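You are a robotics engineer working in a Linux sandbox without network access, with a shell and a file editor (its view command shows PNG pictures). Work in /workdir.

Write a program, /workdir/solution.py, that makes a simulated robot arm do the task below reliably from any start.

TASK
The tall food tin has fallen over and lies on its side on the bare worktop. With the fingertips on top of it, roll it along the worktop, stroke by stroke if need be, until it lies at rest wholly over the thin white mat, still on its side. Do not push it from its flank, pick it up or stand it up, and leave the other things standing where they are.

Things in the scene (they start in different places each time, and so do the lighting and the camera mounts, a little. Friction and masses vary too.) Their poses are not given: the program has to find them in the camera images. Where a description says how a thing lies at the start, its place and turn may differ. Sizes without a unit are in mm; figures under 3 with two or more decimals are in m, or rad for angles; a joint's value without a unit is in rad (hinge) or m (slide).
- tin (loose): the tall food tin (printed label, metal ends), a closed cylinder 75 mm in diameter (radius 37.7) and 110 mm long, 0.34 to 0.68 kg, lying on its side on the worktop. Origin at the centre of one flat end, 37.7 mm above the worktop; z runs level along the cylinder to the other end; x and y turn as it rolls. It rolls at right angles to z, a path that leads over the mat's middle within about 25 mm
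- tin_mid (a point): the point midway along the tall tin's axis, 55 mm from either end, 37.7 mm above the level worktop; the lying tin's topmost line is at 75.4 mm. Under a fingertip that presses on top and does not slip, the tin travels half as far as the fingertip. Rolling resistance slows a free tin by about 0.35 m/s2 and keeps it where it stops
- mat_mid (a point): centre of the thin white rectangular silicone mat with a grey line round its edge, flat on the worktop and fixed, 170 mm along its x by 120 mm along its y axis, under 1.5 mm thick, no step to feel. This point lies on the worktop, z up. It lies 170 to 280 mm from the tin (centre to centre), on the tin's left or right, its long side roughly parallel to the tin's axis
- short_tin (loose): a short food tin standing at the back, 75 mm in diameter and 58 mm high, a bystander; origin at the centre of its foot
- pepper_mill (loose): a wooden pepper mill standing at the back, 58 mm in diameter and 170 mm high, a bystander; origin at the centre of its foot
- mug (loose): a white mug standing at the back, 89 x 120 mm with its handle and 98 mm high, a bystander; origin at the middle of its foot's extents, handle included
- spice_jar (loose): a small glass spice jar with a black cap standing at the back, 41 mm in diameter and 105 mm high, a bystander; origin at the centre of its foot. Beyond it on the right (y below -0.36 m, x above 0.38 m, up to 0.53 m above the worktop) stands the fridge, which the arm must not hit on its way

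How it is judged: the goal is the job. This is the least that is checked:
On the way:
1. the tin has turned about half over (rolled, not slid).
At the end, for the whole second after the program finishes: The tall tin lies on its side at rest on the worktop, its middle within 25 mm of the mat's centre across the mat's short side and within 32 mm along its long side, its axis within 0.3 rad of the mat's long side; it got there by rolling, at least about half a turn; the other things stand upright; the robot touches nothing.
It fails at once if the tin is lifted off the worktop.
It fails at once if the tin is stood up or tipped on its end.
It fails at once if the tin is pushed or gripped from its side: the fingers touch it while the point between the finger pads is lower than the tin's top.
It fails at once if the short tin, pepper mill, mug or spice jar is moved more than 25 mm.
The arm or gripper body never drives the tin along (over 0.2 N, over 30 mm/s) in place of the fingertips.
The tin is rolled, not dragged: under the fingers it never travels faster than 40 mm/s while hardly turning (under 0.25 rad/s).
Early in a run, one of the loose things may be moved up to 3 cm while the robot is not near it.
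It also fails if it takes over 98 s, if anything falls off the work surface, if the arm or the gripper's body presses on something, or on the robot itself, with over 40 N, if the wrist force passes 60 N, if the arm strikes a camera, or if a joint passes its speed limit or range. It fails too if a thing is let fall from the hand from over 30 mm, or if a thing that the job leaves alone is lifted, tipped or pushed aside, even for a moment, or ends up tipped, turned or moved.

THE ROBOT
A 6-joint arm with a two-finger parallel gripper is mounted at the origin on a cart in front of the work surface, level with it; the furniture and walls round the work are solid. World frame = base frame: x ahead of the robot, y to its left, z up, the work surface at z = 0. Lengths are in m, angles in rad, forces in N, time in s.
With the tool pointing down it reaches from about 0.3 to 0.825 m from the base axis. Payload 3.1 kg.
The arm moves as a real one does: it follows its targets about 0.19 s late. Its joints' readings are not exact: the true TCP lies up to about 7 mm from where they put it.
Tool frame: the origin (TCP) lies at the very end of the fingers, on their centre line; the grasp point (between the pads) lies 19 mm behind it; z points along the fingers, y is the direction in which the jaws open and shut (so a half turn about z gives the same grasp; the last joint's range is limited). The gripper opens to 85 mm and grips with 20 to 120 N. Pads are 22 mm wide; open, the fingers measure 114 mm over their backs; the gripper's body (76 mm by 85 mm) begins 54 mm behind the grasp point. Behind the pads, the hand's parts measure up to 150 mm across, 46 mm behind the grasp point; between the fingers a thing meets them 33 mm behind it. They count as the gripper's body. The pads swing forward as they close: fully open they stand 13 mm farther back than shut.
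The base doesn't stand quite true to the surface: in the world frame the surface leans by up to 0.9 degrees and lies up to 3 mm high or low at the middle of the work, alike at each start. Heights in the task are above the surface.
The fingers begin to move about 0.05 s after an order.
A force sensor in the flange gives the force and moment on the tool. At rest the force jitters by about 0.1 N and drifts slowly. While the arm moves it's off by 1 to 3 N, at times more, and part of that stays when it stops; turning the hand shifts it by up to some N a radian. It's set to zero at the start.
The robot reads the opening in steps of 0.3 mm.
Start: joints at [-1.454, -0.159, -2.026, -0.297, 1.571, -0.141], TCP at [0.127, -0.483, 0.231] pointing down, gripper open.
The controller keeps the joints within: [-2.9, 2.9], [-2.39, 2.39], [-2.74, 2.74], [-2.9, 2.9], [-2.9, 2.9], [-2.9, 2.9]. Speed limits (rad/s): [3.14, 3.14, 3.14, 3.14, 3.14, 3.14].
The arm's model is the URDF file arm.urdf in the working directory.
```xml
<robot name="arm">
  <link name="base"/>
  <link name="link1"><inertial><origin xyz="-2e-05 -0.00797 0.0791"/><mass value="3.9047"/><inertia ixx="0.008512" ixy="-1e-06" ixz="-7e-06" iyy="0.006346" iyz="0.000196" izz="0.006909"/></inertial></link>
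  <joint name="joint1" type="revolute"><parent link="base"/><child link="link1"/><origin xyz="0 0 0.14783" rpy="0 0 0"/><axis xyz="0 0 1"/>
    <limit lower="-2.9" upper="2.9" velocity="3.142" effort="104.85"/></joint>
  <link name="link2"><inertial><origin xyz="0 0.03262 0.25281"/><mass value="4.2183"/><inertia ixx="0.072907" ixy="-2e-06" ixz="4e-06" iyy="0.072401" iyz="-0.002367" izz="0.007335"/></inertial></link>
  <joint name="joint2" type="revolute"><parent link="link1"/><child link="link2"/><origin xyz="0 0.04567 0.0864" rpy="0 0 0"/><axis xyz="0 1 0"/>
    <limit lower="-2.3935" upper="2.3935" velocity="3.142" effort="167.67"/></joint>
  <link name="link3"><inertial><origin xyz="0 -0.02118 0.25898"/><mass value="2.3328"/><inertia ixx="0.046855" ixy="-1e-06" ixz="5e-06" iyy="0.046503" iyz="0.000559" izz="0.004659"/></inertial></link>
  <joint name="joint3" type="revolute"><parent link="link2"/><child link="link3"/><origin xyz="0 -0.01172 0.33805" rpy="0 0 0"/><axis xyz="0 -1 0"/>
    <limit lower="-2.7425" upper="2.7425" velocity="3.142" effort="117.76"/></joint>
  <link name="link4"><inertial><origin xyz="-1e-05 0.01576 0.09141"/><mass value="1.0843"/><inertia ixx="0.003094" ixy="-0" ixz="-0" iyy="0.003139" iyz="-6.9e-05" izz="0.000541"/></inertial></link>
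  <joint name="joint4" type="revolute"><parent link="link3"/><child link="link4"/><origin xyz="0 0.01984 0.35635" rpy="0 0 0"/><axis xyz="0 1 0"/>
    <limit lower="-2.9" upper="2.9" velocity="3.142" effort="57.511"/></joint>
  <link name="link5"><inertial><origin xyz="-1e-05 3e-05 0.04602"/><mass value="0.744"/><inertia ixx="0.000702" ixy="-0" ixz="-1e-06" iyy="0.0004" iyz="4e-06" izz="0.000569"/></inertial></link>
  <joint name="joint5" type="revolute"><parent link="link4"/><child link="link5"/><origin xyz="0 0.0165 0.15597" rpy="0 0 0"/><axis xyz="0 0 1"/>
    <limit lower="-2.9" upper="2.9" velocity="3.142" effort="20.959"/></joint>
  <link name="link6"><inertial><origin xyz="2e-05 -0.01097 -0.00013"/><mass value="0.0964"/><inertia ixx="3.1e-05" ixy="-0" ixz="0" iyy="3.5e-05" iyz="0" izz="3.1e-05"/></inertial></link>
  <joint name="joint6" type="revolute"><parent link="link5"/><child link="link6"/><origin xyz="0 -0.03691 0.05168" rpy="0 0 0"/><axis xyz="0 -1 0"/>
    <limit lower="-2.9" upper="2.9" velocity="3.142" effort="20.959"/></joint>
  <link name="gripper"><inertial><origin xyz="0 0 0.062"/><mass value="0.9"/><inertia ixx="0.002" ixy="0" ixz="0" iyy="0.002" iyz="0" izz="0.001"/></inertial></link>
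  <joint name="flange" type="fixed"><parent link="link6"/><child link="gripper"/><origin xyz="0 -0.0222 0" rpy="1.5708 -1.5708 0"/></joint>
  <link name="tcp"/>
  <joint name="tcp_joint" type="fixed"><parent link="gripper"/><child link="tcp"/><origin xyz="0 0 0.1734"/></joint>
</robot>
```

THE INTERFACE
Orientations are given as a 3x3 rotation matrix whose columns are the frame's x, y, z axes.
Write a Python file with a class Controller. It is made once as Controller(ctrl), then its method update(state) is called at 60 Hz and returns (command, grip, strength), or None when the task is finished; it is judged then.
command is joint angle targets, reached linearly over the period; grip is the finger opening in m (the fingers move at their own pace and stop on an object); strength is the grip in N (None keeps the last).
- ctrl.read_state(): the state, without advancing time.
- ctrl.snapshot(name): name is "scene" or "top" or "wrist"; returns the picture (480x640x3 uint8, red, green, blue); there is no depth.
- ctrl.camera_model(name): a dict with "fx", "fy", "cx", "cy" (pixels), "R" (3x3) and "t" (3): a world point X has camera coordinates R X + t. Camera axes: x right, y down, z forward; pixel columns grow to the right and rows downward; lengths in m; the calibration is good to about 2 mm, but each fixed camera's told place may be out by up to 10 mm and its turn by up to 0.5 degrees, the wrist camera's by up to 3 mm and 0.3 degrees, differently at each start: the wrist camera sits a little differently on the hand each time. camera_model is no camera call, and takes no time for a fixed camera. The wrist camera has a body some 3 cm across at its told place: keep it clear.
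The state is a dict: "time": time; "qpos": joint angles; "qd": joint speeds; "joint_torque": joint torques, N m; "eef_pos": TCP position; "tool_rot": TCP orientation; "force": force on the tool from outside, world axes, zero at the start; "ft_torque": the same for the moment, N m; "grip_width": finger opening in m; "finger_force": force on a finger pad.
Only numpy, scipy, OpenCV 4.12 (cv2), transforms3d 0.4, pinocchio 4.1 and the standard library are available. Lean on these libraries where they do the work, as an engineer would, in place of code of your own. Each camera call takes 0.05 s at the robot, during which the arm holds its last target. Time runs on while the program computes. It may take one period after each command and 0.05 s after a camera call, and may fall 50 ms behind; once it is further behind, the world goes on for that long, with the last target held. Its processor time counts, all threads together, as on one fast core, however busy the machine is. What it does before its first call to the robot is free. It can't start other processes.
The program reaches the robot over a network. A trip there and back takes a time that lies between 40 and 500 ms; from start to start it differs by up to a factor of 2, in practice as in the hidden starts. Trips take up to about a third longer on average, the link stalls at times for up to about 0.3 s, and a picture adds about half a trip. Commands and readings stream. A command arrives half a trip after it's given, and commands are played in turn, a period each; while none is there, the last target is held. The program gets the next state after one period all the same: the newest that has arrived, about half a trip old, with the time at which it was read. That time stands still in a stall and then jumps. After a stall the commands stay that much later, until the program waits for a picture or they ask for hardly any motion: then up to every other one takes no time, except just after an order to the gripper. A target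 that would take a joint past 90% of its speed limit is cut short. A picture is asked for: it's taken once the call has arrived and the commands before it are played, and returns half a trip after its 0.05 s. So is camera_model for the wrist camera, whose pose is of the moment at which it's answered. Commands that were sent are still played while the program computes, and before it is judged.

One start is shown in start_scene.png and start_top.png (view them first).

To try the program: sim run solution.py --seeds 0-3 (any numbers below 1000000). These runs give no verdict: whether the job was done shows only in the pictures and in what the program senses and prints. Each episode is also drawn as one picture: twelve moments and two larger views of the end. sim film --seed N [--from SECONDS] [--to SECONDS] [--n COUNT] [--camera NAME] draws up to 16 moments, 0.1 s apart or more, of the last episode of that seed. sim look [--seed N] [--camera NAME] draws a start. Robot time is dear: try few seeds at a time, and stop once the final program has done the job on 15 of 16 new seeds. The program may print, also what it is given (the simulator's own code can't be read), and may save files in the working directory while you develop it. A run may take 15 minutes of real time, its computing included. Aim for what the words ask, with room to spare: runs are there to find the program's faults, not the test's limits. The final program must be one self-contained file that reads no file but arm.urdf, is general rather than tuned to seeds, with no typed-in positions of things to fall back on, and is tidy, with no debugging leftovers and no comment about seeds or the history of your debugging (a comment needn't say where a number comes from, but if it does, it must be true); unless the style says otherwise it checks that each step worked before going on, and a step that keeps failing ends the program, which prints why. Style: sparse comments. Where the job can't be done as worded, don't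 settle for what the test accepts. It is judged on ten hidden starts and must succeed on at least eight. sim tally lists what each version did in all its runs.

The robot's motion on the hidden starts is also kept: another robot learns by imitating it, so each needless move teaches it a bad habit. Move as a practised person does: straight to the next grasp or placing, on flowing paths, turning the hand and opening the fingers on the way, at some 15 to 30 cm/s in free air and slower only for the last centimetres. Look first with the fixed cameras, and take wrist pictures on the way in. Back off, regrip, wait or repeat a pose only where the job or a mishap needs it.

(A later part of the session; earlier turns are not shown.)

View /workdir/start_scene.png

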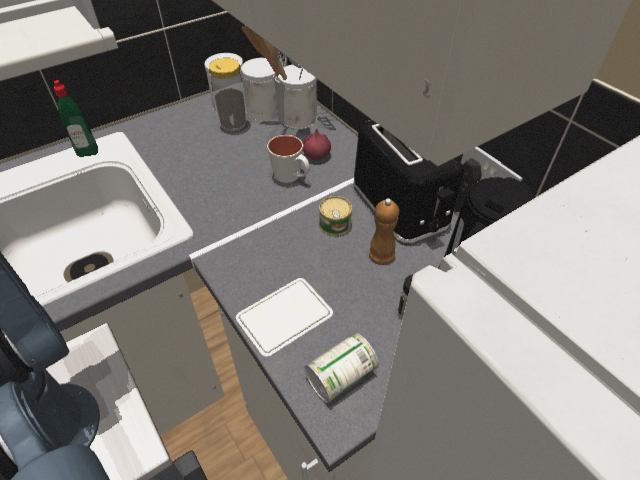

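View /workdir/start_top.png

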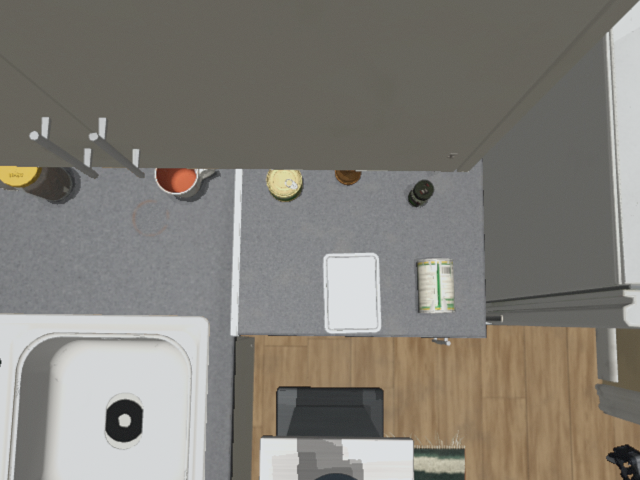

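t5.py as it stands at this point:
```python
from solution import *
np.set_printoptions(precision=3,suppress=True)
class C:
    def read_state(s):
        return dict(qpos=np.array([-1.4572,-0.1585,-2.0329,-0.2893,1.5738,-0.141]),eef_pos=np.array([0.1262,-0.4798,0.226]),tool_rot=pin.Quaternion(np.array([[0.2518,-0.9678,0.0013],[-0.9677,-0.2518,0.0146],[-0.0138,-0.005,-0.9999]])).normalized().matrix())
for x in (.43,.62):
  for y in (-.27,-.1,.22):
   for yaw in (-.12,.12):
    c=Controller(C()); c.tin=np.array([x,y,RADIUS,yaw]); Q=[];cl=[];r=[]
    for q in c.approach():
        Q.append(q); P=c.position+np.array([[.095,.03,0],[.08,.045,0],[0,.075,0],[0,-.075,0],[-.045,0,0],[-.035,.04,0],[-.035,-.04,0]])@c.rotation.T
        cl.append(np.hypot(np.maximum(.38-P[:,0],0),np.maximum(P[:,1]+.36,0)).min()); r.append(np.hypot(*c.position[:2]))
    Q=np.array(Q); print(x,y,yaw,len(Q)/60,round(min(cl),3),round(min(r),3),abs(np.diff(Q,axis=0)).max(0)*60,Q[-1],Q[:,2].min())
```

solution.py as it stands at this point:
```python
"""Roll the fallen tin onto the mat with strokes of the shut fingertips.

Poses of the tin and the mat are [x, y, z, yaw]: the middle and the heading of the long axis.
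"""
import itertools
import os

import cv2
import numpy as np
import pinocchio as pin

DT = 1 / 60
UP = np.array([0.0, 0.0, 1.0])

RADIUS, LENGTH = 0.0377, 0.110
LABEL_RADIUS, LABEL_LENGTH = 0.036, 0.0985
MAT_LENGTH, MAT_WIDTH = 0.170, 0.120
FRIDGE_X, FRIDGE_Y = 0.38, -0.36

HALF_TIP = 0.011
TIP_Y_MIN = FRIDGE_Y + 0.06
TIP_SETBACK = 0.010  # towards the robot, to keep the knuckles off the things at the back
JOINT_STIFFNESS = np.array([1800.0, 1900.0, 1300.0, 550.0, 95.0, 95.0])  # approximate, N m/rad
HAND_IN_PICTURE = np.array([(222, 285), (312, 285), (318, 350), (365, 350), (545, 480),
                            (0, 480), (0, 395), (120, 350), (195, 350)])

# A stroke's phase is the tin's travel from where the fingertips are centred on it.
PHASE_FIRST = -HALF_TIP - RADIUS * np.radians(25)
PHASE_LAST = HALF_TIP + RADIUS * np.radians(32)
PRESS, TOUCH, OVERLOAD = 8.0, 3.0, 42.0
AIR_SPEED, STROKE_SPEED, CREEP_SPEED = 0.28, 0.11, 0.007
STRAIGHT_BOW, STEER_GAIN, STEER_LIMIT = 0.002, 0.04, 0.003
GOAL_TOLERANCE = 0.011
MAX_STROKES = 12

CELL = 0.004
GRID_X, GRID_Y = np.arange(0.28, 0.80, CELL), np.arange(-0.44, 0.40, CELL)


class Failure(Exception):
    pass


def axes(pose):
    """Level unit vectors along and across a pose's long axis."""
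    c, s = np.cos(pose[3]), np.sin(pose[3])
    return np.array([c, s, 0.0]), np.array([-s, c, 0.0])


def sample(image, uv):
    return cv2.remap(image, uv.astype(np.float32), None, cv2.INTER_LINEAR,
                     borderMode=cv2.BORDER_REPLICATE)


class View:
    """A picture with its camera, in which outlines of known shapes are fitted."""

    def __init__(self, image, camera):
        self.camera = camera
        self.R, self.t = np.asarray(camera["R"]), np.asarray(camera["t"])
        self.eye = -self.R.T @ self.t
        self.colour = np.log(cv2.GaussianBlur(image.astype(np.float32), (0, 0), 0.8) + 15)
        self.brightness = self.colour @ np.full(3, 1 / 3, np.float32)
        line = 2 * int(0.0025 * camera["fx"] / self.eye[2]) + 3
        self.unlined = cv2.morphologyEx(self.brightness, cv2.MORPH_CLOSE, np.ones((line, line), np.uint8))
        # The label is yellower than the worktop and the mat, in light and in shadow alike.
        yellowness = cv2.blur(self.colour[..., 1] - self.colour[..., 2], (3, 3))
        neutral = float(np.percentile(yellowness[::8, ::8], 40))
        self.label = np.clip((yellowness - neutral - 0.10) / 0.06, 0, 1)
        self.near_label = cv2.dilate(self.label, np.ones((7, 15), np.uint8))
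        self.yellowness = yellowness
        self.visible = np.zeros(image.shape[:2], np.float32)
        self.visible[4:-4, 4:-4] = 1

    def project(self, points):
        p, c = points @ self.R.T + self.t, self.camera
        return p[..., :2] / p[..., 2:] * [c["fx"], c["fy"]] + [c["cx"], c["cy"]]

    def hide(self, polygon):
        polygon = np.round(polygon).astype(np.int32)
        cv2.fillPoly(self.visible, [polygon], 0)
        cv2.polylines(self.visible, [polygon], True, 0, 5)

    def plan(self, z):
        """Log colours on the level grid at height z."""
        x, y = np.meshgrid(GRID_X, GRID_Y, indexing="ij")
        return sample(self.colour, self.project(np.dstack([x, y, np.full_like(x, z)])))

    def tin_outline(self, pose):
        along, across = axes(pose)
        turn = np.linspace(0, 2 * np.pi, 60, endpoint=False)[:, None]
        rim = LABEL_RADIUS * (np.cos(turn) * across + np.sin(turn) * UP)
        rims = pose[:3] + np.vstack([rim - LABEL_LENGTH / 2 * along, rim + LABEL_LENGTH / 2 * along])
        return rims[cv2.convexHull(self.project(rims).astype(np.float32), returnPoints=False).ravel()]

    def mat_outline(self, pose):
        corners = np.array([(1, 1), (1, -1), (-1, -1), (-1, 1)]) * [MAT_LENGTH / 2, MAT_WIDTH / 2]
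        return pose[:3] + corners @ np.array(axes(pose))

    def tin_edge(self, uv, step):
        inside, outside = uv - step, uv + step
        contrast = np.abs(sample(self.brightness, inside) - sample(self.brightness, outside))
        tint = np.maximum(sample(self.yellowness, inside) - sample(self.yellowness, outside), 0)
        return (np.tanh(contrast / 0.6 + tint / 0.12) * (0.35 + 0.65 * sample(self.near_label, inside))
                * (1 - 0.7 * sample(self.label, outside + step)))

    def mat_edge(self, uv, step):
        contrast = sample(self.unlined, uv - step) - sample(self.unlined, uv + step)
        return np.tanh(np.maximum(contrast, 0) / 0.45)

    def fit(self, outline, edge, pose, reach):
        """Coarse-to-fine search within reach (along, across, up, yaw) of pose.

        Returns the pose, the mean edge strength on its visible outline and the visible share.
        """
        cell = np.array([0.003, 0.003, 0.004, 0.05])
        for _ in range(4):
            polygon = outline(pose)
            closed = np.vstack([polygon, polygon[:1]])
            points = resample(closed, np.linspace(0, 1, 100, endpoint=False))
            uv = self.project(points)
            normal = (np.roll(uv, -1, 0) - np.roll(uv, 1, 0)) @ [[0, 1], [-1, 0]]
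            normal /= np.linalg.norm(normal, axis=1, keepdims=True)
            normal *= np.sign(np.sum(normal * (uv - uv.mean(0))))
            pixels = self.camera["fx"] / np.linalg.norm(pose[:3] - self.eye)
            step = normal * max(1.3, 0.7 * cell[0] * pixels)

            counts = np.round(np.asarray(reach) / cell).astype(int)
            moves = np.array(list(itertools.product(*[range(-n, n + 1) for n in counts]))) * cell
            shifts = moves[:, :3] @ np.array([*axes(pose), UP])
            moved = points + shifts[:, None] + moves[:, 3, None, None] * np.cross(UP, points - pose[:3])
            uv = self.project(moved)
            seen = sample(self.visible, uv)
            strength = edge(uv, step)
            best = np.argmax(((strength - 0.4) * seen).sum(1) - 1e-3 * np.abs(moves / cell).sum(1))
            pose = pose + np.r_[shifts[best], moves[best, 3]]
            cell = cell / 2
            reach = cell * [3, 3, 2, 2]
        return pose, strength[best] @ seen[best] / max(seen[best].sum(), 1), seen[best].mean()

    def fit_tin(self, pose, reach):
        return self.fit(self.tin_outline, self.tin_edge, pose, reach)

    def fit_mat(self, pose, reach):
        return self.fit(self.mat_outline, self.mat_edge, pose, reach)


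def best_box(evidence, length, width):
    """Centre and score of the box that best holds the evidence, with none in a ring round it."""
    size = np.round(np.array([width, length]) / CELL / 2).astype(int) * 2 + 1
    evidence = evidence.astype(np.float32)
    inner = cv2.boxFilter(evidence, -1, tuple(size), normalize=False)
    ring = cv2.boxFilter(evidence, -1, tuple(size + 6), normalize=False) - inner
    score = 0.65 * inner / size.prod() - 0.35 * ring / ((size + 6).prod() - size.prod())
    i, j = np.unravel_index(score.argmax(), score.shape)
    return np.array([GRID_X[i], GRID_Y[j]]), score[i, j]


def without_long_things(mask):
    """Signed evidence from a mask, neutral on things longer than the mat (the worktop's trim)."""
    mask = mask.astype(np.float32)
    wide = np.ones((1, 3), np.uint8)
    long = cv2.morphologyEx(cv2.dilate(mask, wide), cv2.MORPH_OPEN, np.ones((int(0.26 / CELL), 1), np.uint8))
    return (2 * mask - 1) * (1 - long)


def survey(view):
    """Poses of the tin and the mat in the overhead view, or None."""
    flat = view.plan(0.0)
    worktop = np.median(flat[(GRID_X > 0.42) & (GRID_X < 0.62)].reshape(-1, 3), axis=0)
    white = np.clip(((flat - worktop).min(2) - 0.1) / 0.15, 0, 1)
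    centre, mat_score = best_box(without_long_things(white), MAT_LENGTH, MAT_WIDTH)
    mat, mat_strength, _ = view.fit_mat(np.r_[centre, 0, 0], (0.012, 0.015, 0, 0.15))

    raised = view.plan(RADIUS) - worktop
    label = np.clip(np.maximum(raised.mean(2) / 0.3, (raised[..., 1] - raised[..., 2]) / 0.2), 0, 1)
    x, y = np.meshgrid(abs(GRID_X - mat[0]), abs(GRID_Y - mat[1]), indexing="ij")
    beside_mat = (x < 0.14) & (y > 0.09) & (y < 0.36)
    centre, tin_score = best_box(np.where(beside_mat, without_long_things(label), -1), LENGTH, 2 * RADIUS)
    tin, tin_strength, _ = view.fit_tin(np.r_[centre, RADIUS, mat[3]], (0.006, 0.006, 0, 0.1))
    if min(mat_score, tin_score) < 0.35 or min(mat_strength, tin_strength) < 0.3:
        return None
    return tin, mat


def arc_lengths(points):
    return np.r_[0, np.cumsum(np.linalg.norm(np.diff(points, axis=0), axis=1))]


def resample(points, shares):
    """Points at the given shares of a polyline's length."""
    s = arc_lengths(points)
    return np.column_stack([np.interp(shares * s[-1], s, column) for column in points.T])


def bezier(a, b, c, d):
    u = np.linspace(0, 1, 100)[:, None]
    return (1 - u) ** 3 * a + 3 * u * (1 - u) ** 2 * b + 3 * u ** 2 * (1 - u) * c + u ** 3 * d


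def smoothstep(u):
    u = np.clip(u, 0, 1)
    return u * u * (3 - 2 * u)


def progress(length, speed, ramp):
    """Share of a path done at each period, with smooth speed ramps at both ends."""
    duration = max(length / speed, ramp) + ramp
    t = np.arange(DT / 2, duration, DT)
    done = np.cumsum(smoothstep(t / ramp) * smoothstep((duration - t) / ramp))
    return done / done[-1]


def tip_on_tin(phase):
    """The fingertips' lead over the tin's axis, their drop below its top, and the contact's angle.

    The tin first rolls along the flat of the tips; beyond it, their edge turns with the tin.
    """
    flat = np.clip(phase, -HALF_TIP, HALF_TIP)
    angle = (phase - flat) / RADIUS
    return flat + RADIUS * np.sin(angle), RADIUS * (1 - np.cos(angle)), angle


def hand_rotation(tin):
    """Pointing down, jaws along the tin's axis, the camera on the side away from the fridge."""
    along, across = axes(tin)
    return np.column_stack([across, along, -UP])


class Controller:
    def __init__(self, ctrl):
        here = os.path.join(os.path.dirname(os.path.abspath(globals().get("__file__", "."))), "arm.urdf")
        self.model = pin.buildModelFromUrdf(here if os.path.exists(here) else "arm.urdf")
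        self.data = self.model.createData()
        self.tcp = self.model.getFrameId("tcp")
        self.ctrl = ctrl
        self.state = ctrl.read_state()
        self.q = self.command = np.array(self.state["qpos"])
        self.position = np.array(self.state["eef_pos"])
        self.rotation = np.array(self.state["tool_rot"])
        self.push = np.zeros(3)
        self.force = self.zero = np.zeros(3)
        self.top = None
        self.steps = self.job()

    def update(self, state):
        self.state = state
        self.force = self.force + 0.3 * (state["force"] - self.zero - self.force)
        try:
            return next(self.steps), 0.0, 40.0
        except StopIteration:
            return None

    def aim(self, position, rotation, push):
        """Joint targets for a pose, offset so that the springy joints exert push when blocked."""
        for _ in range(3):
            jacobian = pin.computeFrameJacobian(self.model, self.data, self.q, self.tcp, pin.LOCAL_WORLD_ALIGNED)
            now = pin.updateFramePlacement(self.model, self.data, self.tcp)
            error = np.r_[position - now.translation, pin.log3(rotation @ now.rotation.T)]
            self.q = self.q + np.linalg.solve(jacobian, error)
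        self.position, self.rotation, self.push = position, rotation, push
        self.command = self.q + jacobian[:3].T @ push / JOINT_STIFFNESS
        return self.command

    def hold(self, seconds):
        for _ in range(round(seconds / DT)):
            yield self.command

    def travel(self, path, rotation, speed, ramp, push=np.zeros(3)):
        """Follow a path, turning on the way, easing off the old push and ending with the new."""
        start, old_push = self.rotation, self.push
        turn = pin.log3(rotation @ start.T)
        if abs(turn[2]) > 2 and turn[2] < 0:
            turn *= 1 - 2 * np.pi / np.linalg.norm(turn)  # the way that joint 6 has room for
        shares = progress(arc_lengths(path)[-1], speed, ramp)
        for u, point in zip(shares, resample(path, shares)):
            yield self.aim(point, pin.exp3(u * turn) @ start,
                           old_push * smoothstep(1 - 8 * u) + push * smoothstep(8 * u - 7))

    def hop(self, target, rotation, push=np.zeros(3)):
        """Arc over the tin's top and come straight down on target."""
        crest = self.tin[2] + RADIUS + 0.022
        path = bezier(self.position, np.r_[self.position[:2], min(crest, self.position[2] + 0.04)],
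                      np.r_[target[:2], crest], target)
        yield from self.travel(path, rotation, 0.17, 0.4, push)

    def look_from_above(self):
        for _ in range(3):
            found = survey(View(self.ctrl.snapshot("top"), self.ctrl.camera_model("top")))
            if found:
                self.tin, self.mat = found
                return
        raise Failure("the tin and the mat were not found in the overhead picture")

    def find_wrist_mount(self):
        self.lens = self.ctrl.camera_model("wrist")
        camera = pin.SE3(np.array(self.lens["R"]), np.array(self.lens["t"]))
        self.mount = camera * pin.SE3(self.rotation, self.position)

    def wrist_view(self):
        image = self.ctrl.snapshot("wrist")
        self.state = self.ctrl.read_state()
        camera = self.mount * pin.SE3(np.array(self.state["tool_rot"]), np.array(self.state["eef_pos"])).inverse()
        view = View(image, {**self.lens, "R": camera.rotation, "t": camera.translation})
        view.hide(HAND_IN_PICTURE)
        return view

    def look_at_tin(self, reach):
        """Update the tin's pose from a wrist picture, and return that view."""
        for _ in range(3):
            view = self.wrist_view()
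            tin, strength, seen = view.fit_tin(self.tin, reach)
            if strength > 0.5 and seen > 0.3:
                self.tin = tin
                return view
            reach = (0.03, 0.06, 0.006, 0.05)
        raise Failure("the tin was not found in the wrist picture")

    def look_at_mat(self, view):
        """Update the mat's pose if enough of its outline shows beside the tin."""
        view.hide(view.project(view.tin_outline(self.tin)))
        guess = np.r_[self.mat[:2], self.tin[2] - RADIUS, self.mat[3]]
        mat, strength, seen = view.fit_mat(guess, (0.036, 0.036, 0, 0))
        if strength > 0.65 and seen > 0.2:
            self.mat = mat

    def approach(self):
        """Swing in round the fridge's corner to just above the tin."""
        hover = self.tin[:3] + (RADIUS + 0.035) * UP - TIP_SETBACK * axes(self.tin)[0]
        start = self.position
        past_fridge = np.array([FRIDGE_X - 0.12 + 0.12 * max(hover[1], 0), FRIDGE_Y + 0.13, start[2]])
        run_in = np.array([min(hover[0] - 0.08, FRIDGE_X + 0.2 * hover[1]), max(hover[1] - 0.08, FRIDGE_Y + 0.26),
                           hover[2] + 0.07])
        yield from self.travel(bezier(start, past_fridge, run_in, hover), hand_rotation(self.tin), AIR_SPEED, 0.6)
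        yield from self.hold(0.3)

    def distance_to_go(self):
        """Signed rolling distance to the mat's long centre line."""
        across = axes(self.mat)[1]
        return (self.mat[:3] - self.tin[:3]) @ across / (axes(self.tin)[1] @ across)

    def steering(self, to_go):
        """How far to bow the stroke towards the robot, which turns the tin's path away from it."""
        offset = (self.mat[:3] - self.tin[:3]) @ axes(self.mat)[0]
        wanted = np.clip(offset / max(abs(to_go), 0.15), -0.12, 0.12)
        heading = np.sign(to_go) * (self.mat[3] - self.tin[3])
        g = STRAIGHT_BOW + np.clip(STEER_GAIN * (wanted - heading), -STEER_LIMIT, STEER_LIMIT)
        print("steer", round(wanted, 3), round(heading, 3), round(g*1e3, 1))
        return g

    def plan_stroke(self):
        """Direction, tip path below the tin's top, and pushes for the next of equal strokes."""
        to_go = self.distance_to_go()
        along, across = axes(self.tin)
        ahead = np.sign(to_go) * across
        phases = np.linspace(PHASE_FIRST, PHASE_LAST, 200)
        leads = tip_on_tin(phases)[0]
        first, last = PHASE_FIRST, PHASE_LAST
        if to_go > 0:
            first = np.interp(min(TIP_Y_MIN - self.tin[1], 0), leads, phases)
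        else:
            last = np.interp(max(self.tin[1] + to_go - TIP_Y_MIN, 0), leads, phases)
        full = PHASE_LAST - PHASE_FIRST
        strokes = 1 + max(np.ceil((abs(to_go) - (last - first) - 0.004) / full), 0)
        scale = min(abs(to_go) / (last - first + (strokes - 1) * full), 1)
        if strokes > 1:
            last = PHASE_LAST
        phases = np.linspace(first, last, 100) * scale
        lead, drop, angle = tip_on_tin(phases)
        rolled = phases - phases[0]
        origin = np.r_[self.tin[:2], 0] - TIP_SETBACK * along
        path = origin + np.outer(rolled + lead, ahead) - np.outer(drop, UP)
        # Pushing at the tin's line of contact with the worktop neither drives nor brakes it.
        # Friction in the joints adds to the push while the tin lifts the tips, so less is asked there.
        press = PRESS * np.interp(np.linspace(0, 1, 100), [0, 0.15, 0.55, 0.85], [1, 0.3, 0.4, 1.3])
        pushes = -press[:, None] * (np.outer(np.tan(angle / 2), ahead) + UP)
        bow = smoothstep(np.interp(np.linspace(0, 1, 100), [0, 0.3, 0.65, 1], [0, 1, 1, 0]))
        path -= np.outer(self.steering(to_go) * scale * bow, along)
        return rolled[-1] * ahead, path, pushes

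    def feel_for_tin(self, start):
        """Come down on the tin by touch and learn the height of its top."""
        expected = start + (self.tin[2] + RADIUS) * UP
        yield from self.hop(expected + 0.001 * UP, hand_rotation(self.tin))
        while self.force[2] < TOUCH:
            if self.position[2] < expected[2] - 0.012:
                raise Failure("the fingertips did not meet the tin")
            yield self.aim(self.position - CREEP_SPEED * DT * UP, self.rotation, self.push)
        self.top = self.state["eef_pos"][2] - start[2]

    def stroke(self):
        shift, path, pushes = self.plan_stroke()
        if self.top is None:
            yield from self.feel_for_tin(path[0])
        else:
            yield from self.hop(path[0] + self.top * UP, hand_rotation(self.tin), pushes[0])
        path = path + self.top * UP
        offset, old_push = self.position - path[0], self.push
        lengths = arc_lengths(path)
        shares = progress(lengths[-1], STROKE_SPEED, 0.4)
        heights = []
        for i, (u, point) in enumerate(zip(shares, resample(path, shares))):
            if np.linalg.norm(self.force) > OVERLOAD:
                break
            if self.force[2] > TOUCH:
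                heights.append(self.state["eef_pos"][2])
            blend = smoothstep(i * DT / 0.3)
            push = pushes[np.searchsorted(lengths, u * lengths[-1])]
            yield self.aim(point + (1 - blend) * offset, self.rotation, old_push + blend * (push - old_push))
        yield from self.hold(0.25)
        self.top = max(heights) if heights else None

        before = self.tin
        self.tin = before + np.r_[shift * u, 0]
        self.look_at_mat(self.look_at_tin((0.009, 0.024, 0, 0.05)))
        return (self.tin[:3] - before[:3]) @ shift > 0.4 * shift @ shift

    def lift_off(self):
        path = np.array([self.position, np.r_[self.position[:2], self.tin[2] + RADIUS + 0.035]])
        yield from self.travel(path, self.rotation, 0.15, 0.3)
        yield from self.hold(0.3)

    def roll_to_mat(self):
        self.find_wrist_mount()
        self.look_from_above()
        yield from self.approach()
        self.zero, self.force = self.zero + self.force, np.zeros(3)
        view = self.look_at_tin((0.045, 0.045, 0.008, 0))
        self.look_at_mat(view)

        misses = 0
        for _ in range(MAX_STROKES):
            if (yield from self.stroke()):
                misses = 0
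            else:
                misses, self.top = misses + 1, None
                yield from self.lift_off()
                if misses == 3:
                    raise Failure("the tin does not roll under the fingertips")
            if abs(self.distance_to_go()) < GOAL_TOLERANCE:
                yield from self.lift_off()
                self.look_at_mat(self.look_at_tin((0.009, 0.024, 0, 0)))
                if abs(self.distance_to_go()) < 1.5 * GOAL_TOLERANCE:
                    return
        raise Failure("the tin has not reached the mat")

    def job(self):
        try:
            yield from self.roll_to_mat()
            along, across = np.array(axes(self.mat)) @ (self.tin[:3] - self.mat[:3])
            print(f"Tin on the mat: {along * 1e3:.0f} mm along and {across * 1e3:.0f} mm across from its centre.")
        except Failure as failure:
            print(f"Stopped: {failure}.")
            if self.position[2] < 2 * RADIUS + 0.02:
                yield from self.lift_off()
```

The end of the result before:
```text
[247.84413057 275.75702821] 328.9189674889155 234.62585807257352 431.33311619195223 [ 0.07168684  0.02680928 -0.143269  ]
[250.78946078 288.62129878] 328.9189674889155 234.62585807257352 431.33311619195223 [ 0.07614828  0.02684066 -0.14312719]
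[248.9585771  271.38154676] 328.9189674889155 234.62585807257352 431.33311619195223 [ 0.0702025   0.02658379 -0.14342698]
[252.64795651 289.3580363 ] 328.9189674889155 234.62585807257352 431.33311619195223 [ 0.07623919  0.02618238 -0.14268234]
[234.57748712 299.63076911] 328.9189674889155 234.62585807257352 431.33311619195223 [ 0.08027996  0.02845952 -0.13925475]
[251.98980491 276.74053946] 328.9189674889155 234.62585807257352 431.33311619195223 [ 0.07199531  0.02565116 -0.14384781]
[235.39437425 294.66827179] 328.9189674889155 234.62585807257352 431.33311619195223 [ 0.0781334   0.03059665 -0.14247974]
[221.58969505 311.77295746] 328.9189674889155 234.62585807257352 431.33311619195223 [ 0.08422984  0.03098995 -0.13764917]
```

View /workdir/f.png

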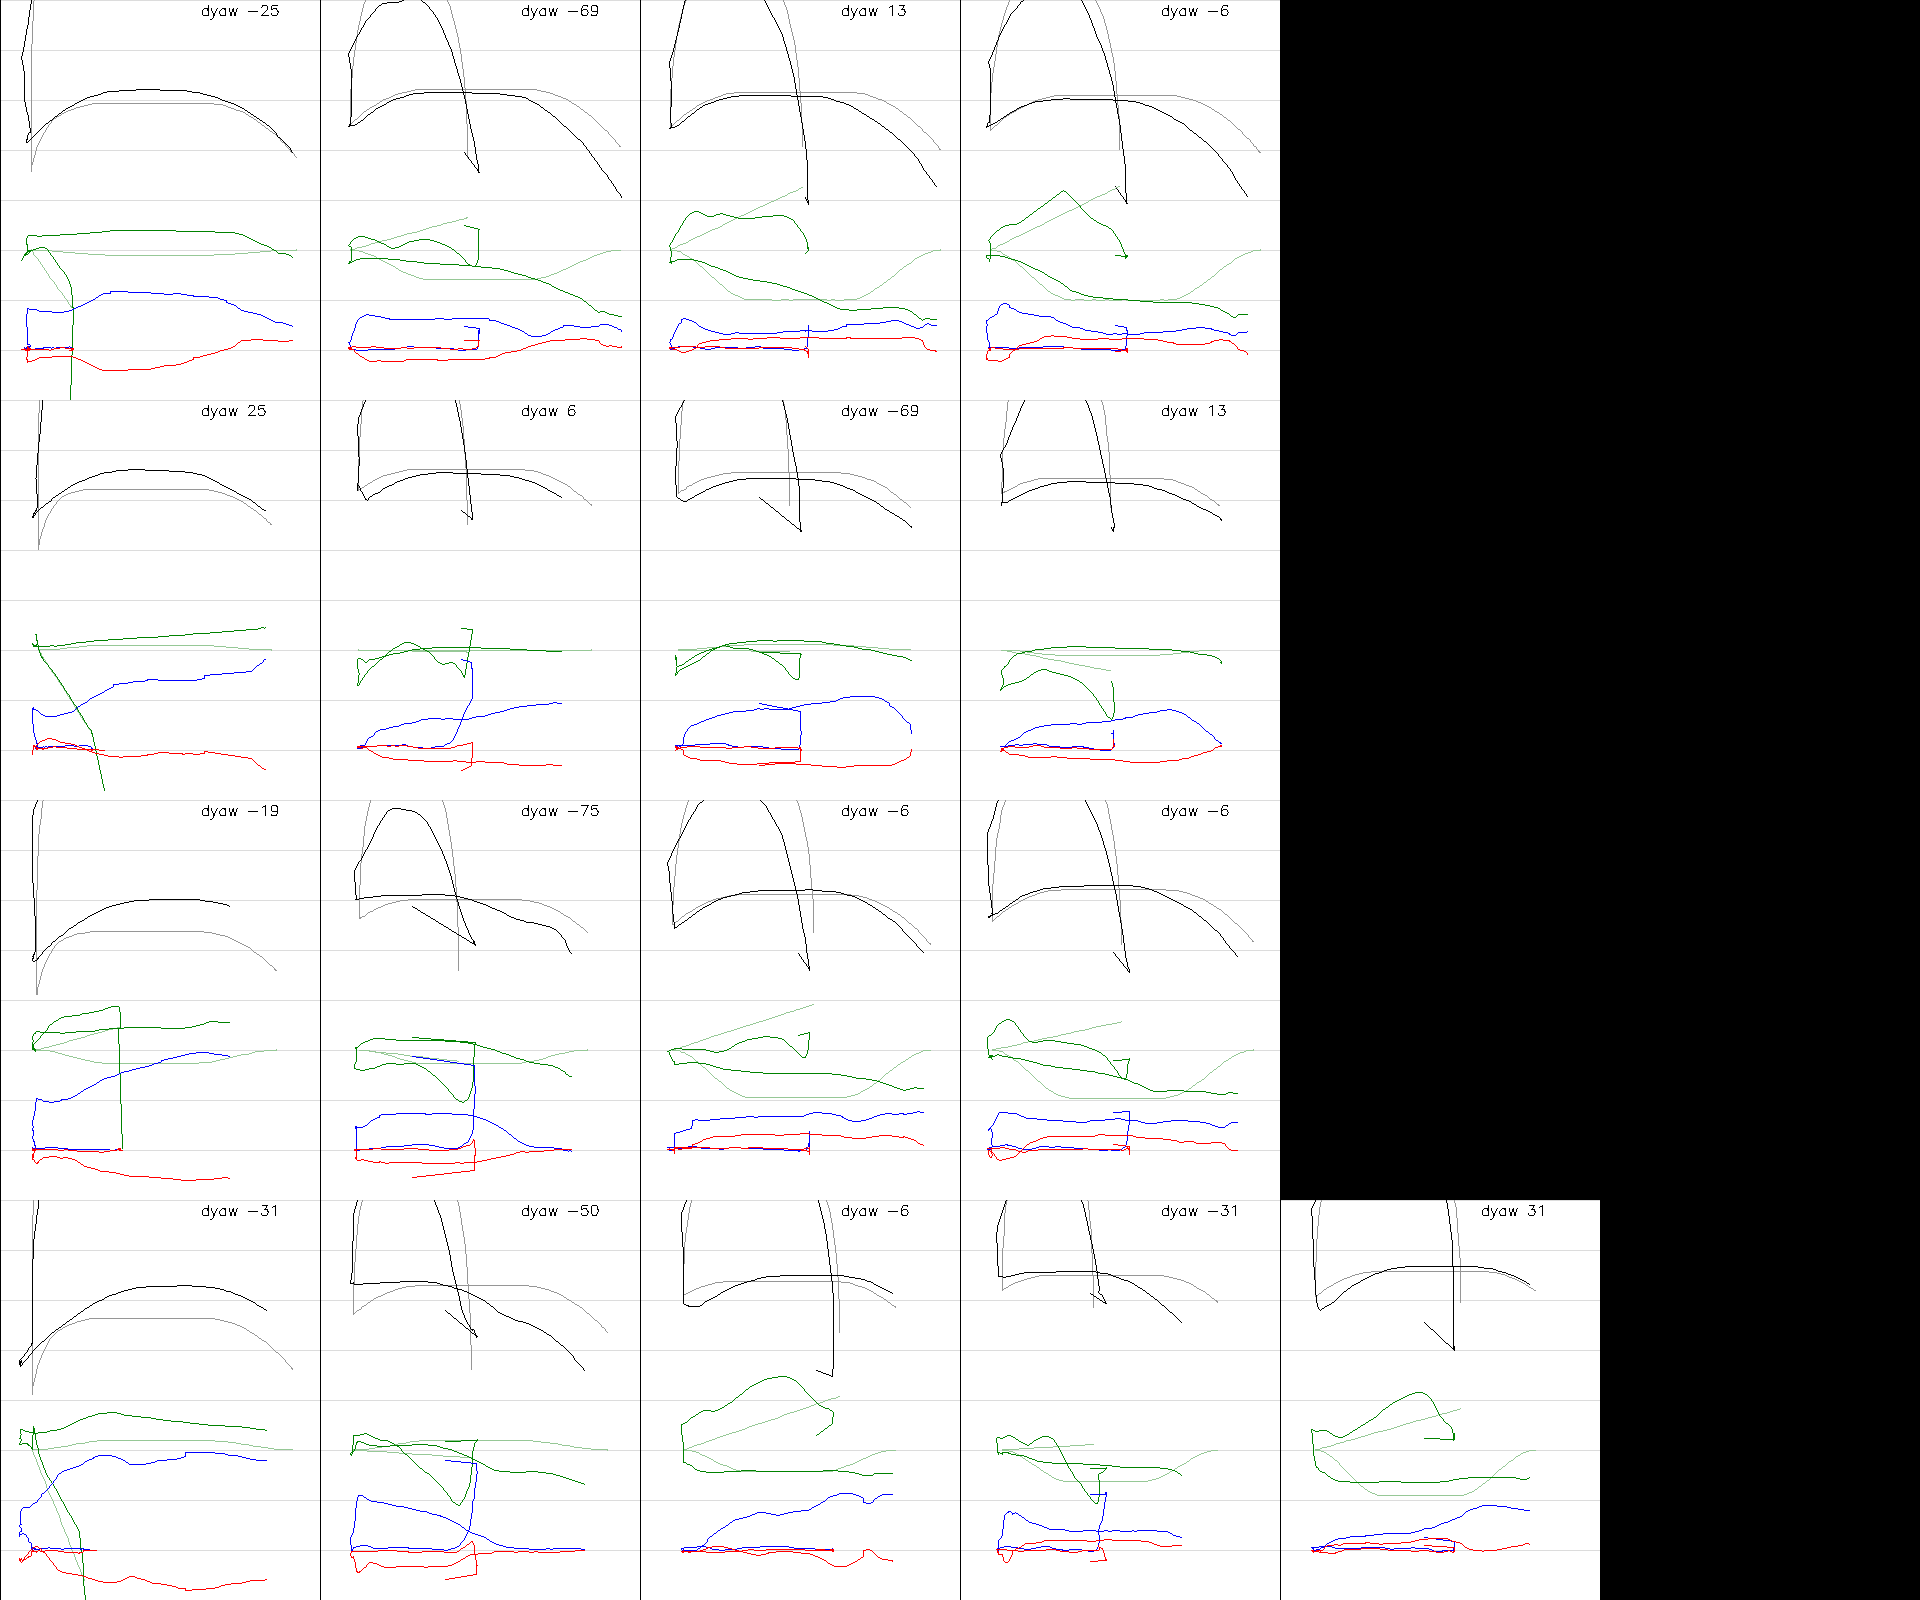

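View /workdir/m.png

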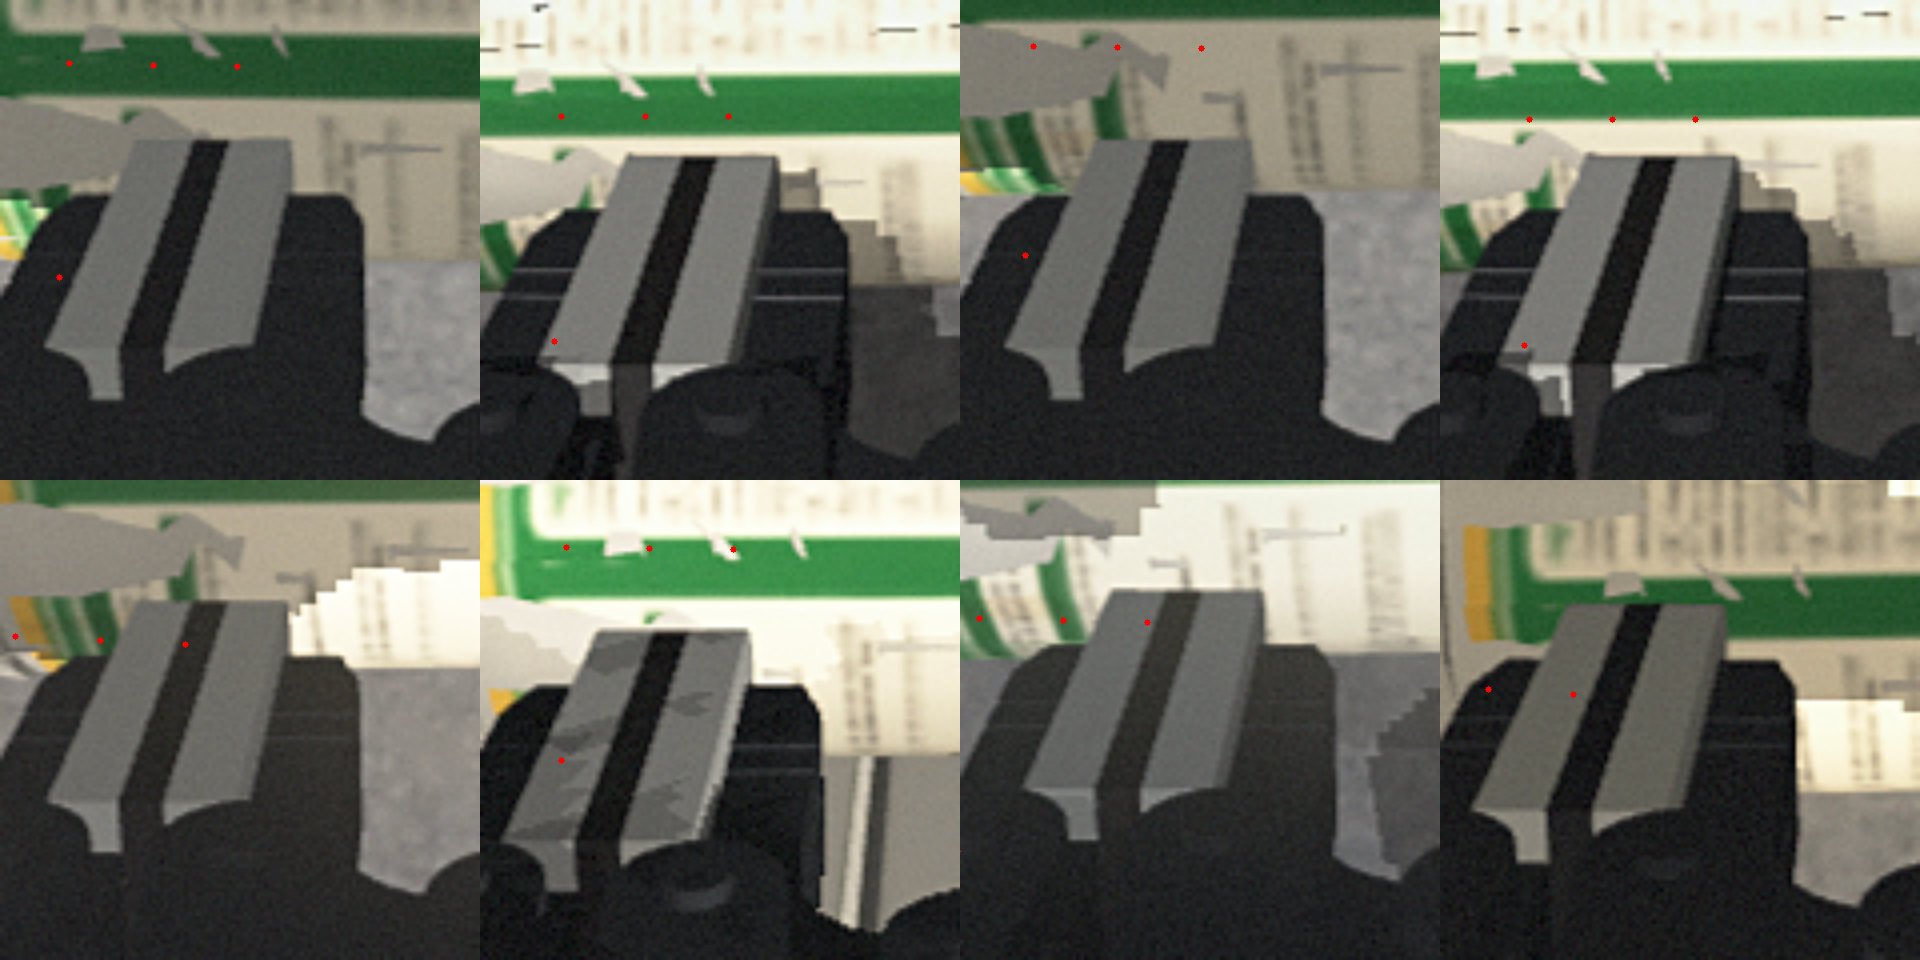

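```bash
cd /workdir; python - <<'E'
s=open('solution.py').read()
def rep(a,b):
    global s
    assert s.count(a)==1,a
    s=s.replace(a,b)
rep('''# A stroke's phase is the tin's travel from where the fingertips are centred on it.
PHASE_FIRST = -HALF_TIP - RADIUS * np.radians(25)
PHASE_LAST = HALF_TIP + RADIUS * np.radians(32)
''','''# A stroke's phase is the tin's travel from where the fingertips are centred on it.
# Much further round from the top than this, the push makes the tin skid.
PHASE_FIRST = -HALF_TIP - RADIUS * np.radians(20)
PHASE_LAST = HALF_TIP + RADIUS * np.radians(24)
''')
rep("0.28, 0.11, 0.007","0.28, 0.11, 0.006")
rep("STRAIGHT_BOW, STEER_GAIN, STEER_LIMIT = 0.002, 0.04, 0.003","STRAIGHT_SWEEP, STEER_GAIN, STEER_LIMIT = 0.0015, 0.05, 0.004\nLIFT = 0.018")
rep("MAX_STROKES = 12","MAX_STROKES = 14")
rep("        self.top = None\n        self.steps","        self.tin = self.mat = self.top = None\n        self.mat_support = 0.0\n        self.steps")
i=s.index("    def hop(self"); j=s.index("    def look_from_above")
s=s[:i]+'''    def glide_down(self, target, push=np.zeros(3)):
        """Cross above the tin's top and come straight down on target."""
        above = np.r_[target[:2], self.position[2]]
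        path = bezier(self.position, (self.position + above) / 2, above, target)
        yield from self.travel(path, hand_rotation(self.tin), 0.17, 0.35, push)

'''+s[j:]
i=s.index("    def wrist_view(self"); 
s=s[:i]+'''    def wrist_view(self):
        asked = self.state["time"]
        image = self.ctrl.snapshot("wrist")
        self.state = self.ctrl.read_state()
        # The state that comes with a picture is a little younger than it.
        age = np.clip((self.state["time"] - asked - 0.05) / 3, 0, 0.2)
        pin.forwardKinematics(self.model, self.data, self.state["qpos"] - age * self.state["qd"])
        camera = self.mount * pin.updateFramePlacement(self.model, self.data, self.tcp).inverse()
        view = View(image, {**self.lens, "R": camera.rotation, "t": camera.translation})
        view.hide(HAND_IN_PICTURE)
        return view

    def look_at_tin(self, reach):
        """Update the tin's pose from a wrist picture, and return that view."""
        for _ in range(3):
            view = self.wrist_view()
            tin, strength, seen = view.fit_tin(self.tin, reach)
            if strength > 0.48 and seen > 0.4:
                self.tin = tin
                return view
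            reach = (0.045, 0.07, 0.004, 0.1)
        raise Failure("the tin was not found in the wrist picture")

    def look_at_mat(self, view):
        """Update the mat's pose if enough of its outline shows beside the tin."""
        view.hide(view.project(view.tin_outline(self.tin)))
        guess = np.r_[self.mat[:2], self.tin[2] - RADIUS, self.mat[3]]
        mat, strength, seen = view.fit_mat(guess, (0.036, 0.036, 0, 0))
        if strength > 0.5 and strength * seen > max(0.22, 0.8 * self.mat_support):
            self.mat, self.mat_support = mat, max(strength * seen, self.mat_support)

    def approach(self):
        """Swing in round the fridge's corner and come down to just above the tin."""
        hover = np.r_[self.tin[:2], 2 * RADIUS + 0.038] - TIP_SETBACK * axes(self.tin)[0]
        past_fridge = np.array([FRIDGE_X - 0.12 + 0.12 * max(hover[1], 0), FRIDGE_Y + 0.13, self.position[2]])
        run_in = np.array([min(hover[0] - 0.08, FRIDGE_X + 0.2 * hover[1]),
                           max(hover[1] - 0.08, FRIDGE_Y + 0.26), self.position[2]])
        path = bezier(self.position, past_fridge, run_in, hover + 0.08 * UP, hover + 0.06 * UP, hover)
        yield from self.travel(path, hand_rotation(self.tin), AIR_SPEED, 0.6)
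        yield from self.hold(0.25)

    def distance_to_go(self):
        """Signed rolling distance to the mat's long centre line."""
        across = axes(self.mat)[1]
        return (self.mat[:3] - self.tin[:3]) @ across / (axes(self.tin)[1] @ across)

    def sweep(self, to_go):
        """How far the leading fingertips swing along the tin's axis, to steer it to the mat's middle."""
        offset = (self.mat[:3] - self.tin[:3]) @ axes(self.mat)[0]
        wanted = np.clip(offset / max(abs(to_go), 0.15), -0.12, 0.12)
        heading = np.sign(to_go) * (self.mat[3] - self.tin[3])
        g = STRAIGHT_SWEEP + np.clip(STEER_GAIN * (wanted - heading), -STEER_LIMIT, STEER_LIMIT)
        print("steer", round(wanted, 3), round(heading, 3), round(g*1e3, 1))
        return g

    def plan_stroke(self):
        """The tin's shift, the tips' path relative to its top's height, and the pushes on the way."""
        to_go = self.distance_to_go()
        along, across = axes(self.tin)
        ahead = np.sign(to_go) * across

        # Without a known height, start on the very top; and keep the hand off the fridge.
        phases = np.linspace(PHASE_FIRST, PHASE_LAST, 200)
        leads = tip_on_tin(phases)[0]
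        first, last = (-HALF_TIP if self.top is None else PHASE_FIRST), PHASE_LAST
        if to_go > 0:
            first = max(first, np.interp(min(TIP_Y_MIN - self.tin[1], 0), leads, phases))
        else:
            last = np.interp(max(self.tin[1] + to_go - TIP_Y_MIN, 0), leads, phases)

        full = PHASE_LAST - PHASE_FIRST
        more = max(np.ceil((abs(to_go) - (last - first) - 0.004) / full), 0)
        scale = min(abs(to_go) / (last - first + more * full), 1)
        share = np.linspace(0, 1, 100)
        phases = scale * (first + share * ((PHASE_LAST if more else last) - first))
        lead, drop, angle = tip_on_tin(phases)
        rolled = phases - phases[0]
        sideways = self.sweep(to_go) * scale * smoothstep(phases / phases[-1].clip(HALF_TIP)) - TIP_SETBACK
        path = np.r_[self.tin[:2], 0] + np.outer(rolled + lead, ahead) + np.outer(sideways, along) - np.outer(drop, UP)

        # Friction in the joints adds to the push while the tin lifts the tips, so less is asked there.
        press = PRESS * np.interp(share, [0, 0.15, 0.55, 0.85], [1, 0.45, 0.5, 1])
        # Aimed at the tin's line of contact with the worktop, the push neither drives nor brakes it.
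        pushes = -press[:, None] * (np.outer(np.tan(angle / 2), ahead) + UP)
        return rolled[-1] * ahead, path, pushes

    def feel_for_tin(self, start):
        """Come down on the tin by touch and learn the height of its top."""
        expected = start + (self.tin[2] + RADIUS) * UP
        yield from self.glide_down(expected)
        while self.force[2] < TOUCH:
            if self.position[2] < expected[2] - 0.016:
                raise Failure("the fingertips did not meet the tin")
            yield self.aim(self.position - CREEP_SPEED * DT * UP, self.rotation, self.push)
        self.top = self.state["eef_pos"][2] - start[2]

    def roll(self, path, pushes):
        """Roll the tin along path and lift off as the stroke runs out; return the share of it done."""
        lengths = arc_lengths(path)
        shares = progress(lengths[-1], STROKE_SPEED, 0.35)
        points, rise = resample(path, shares), progress(LIFT, 0.15, 0.22)
        offset, old_push = self.position - path[0], self.push
        end, release = len(shares) - 1, len(shares) - round(0.2 / DT)
        heights = []
        for i in itertools.count():
            if np.linalg.norm(self.force) > OVERLOAD and i < release:
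                end = release = i
            if i >= release + len(rise):
                break
            if min(self.force[2], self.state["force"][2] - self.zero[2]) > TOUCH:
                heights.append(self.state["eef_pos"][2])
            k, lifted = min(i, end), (rise[i - release] if i >= release else 0)
            blend = smoothstep(i * DT / 0.25)
            push = old_push + blend * (pushes[np.searchsorted(lengths, shares[k] * lengths[-1])] - old_push)
            yield self.aim(points[k] + (1 - blend) * offset + lifted * LIFT * UP, self.rotation,
                           push * smoothstep(1 - 3 * lifted))
        if heights:
            self.top = np.clip(np.percentile(heights, 92), self.top - 0.001, self.top + 0.002)
        return shares[end]

    def stroke(self):
        """One stroke and a look at the result; return whether the tin came along."""
        shift, path, pushes = self.plan_stroke()
        if self.top is None:
            yield from self.feel_for_tin(path[0])
        else:
            yield from self.glide_down(path[0] + self.top * UP, pushes[0])
        done = yield from self.roll(path + self.top * UP, pushes)
        yield from self.hold(0.15)
        before = self.tin
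        self.tin = before + np.r_[done * shift, 0]
        self.look_at_mat(self.look_at_tin((0.009, 0.024, 0, 0.05)))
        return (self.tin[:3] - before[:3]) @ shift > 0.4 * shift @ shift

    def roll_to_mat(self):
        self.find_wrist_mount()
        self.look_from_above()
        yield from self.approach()
        self.zero, self.force = self.force, np.zeros(3)
        overhead = self.tin
        view = self.look_at_tin((0.045, 0.045, 0.008, 0))
        # A small disagreement is the overhead camera's error, shared by the mat; a large one is the tin's own.
        disagreement = (self.tin - overhead)[:2]
        if np.linalg.norm(disagreement) < 0.02:
            self.mat[:2] += disagreement
        self.look_at_mat(view)

        misses = 0
        for _ in range(MAX_STROKES):
            if (yield from self.stroke()):
                misses = 0
            else:
                misses, self.top = misses + 1, None
            if abs(self.distance_to_go()) < GOAL_TOLERANCE:
                return
            if misses == 3:
                raise Failure("the tin does not roll under the fingertips")
        raise Failure("the tin has not reached the mat")

    def job(self):
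        try:
            yield from self.roll_to_mat()
            along, across = np.array(axes(self.mat)) @ (self.tin[:3] - self.mat[:3])
            print(f"Tin on the mat: {along * 1e3:.0f} mm along and {across * 1e3:.0f} mm across from its centre.")
        except Failure as failure:
            print(f"Stopped: {failure}.")
            if self.position[2] < 2 * RADIUS + LIFT:
                yield from self.travel(np.array([self.position, self.position + 2 * LIFT * UP]), self.rotation, 0.15, 0.3)
'''
rep('''def bezier(a, b, c, d):
    u = np.linspace(0, 1, 100)[:, None]
    return (1 - u) ** 3 * a + 3 * u * (1 - u) ** 2 * b + 3 * u ** 2 * (1 - u) * c + u ** 3 * d
''','''def bezier(*controls):
    return BPoly(np.array(controls)[:, None], [0, 1])(np.linspace(0, 1, 200))
''')
rep("import pinocchio as pin\n","import pinocchio as pin\nfrom scipy.interpolate import BPoly\n")
open('solution.py','w').write(s)
E
python t5.py
```

```text
0.43 -0.27 -0.12 2.6666666666666665 0.047 0.369 [0.767 1.079 0.433 0.746 0.005 1.573] [-0.711  0.032 -2.227 -0.688  1.571 -2.161] -2.3416999962813567
0.43 -0.27 0.12 2.6666666666666665 0.044 0.369 [0.767 1.077 0.432 0.741 0.006 1.708] [-0.714  0.036 -2.223 -0.688  1.571 -2.405] -2.34096200293621
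0.43 -0.1 -0.12 2.816666666666667 0.062 0.357 [0.79  0.898 0.431 0.987 0.004 1.095] [-0.395 -0.183 -2.422 -0.668  1.571 -1.845] -2.422112482527993
0.43 -0.1 0.12 2.816666666666667 0.062 0.357 [0.789 0.901 0.43  0.988 0.005 1.212] [-0.4   -0.181 -2.421 -0.668  1.571 -2.091] -2.4205676567350416
0.43 0.22 -0.12 3.75 0.081 0.309 [0.917 0.904 0.436 0.804 0.005 0.657] [ 0.336 -0.04  -2.298 -0.687  1.571 -1.115] -2.4391423141270603
0.43 0.22 0.12 3.75 0.079 0.309 [0.916 0.904 0.435 0.809 0.004 0.727] [ 0.331 -0.044 -2.302 -0.687  1.571 -1.36 ] -2.43829762965418
0.62 -0.27 -0.12 3.216666666666667 0.045 0.38 [0.744 0.88  0.758 0.392 0.003 1.118] [-0.521  0.471 -1.66  -0.561  1.571 -1.971] -2.312057201506341
0.62 -0.27 0.12 3.216666666666667 0.044 0.38 [0.744 0.88  0.759 0.391 0.003 1.221] [-0.524  0.474 -1.656 -0.559  1.571 -2.215] -2.3113532248308135
0.62 -0.1 -0.12 3.3333333333333335 0.048 0.377 [0.75  0.833 0.622 0.473 0.003 0.925] [-0.275  0.349 -1.838 -0.616  1.571 -1.725] -2.320129435083927
0.62 -0.1 0.12 3.316666666666667 0.048 0.377 [0.75  0.834 0.623 0.472 0.003 1.026] [-0.278  0.35  -1.837 -0.616  1.571 -1.969] -2.3194110056450397
0.62 0.22 -0.12 4.083333333333333 0.065 0.348 [0.812 0.804 0.677 0.444 0.004 0.673] [ 0.239  0.427 -1.727 -0.583  1.571 -1.211] -2.372505996435222
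0.62 0.22 0.12 4.066666666666666 0.064 0.348 [0.812 0.803 0.675 0.445 0.004 0.746] [ 0.236  0.425 -1.73  -0.584  1.571 -1.455] -2.3715592243214956
```

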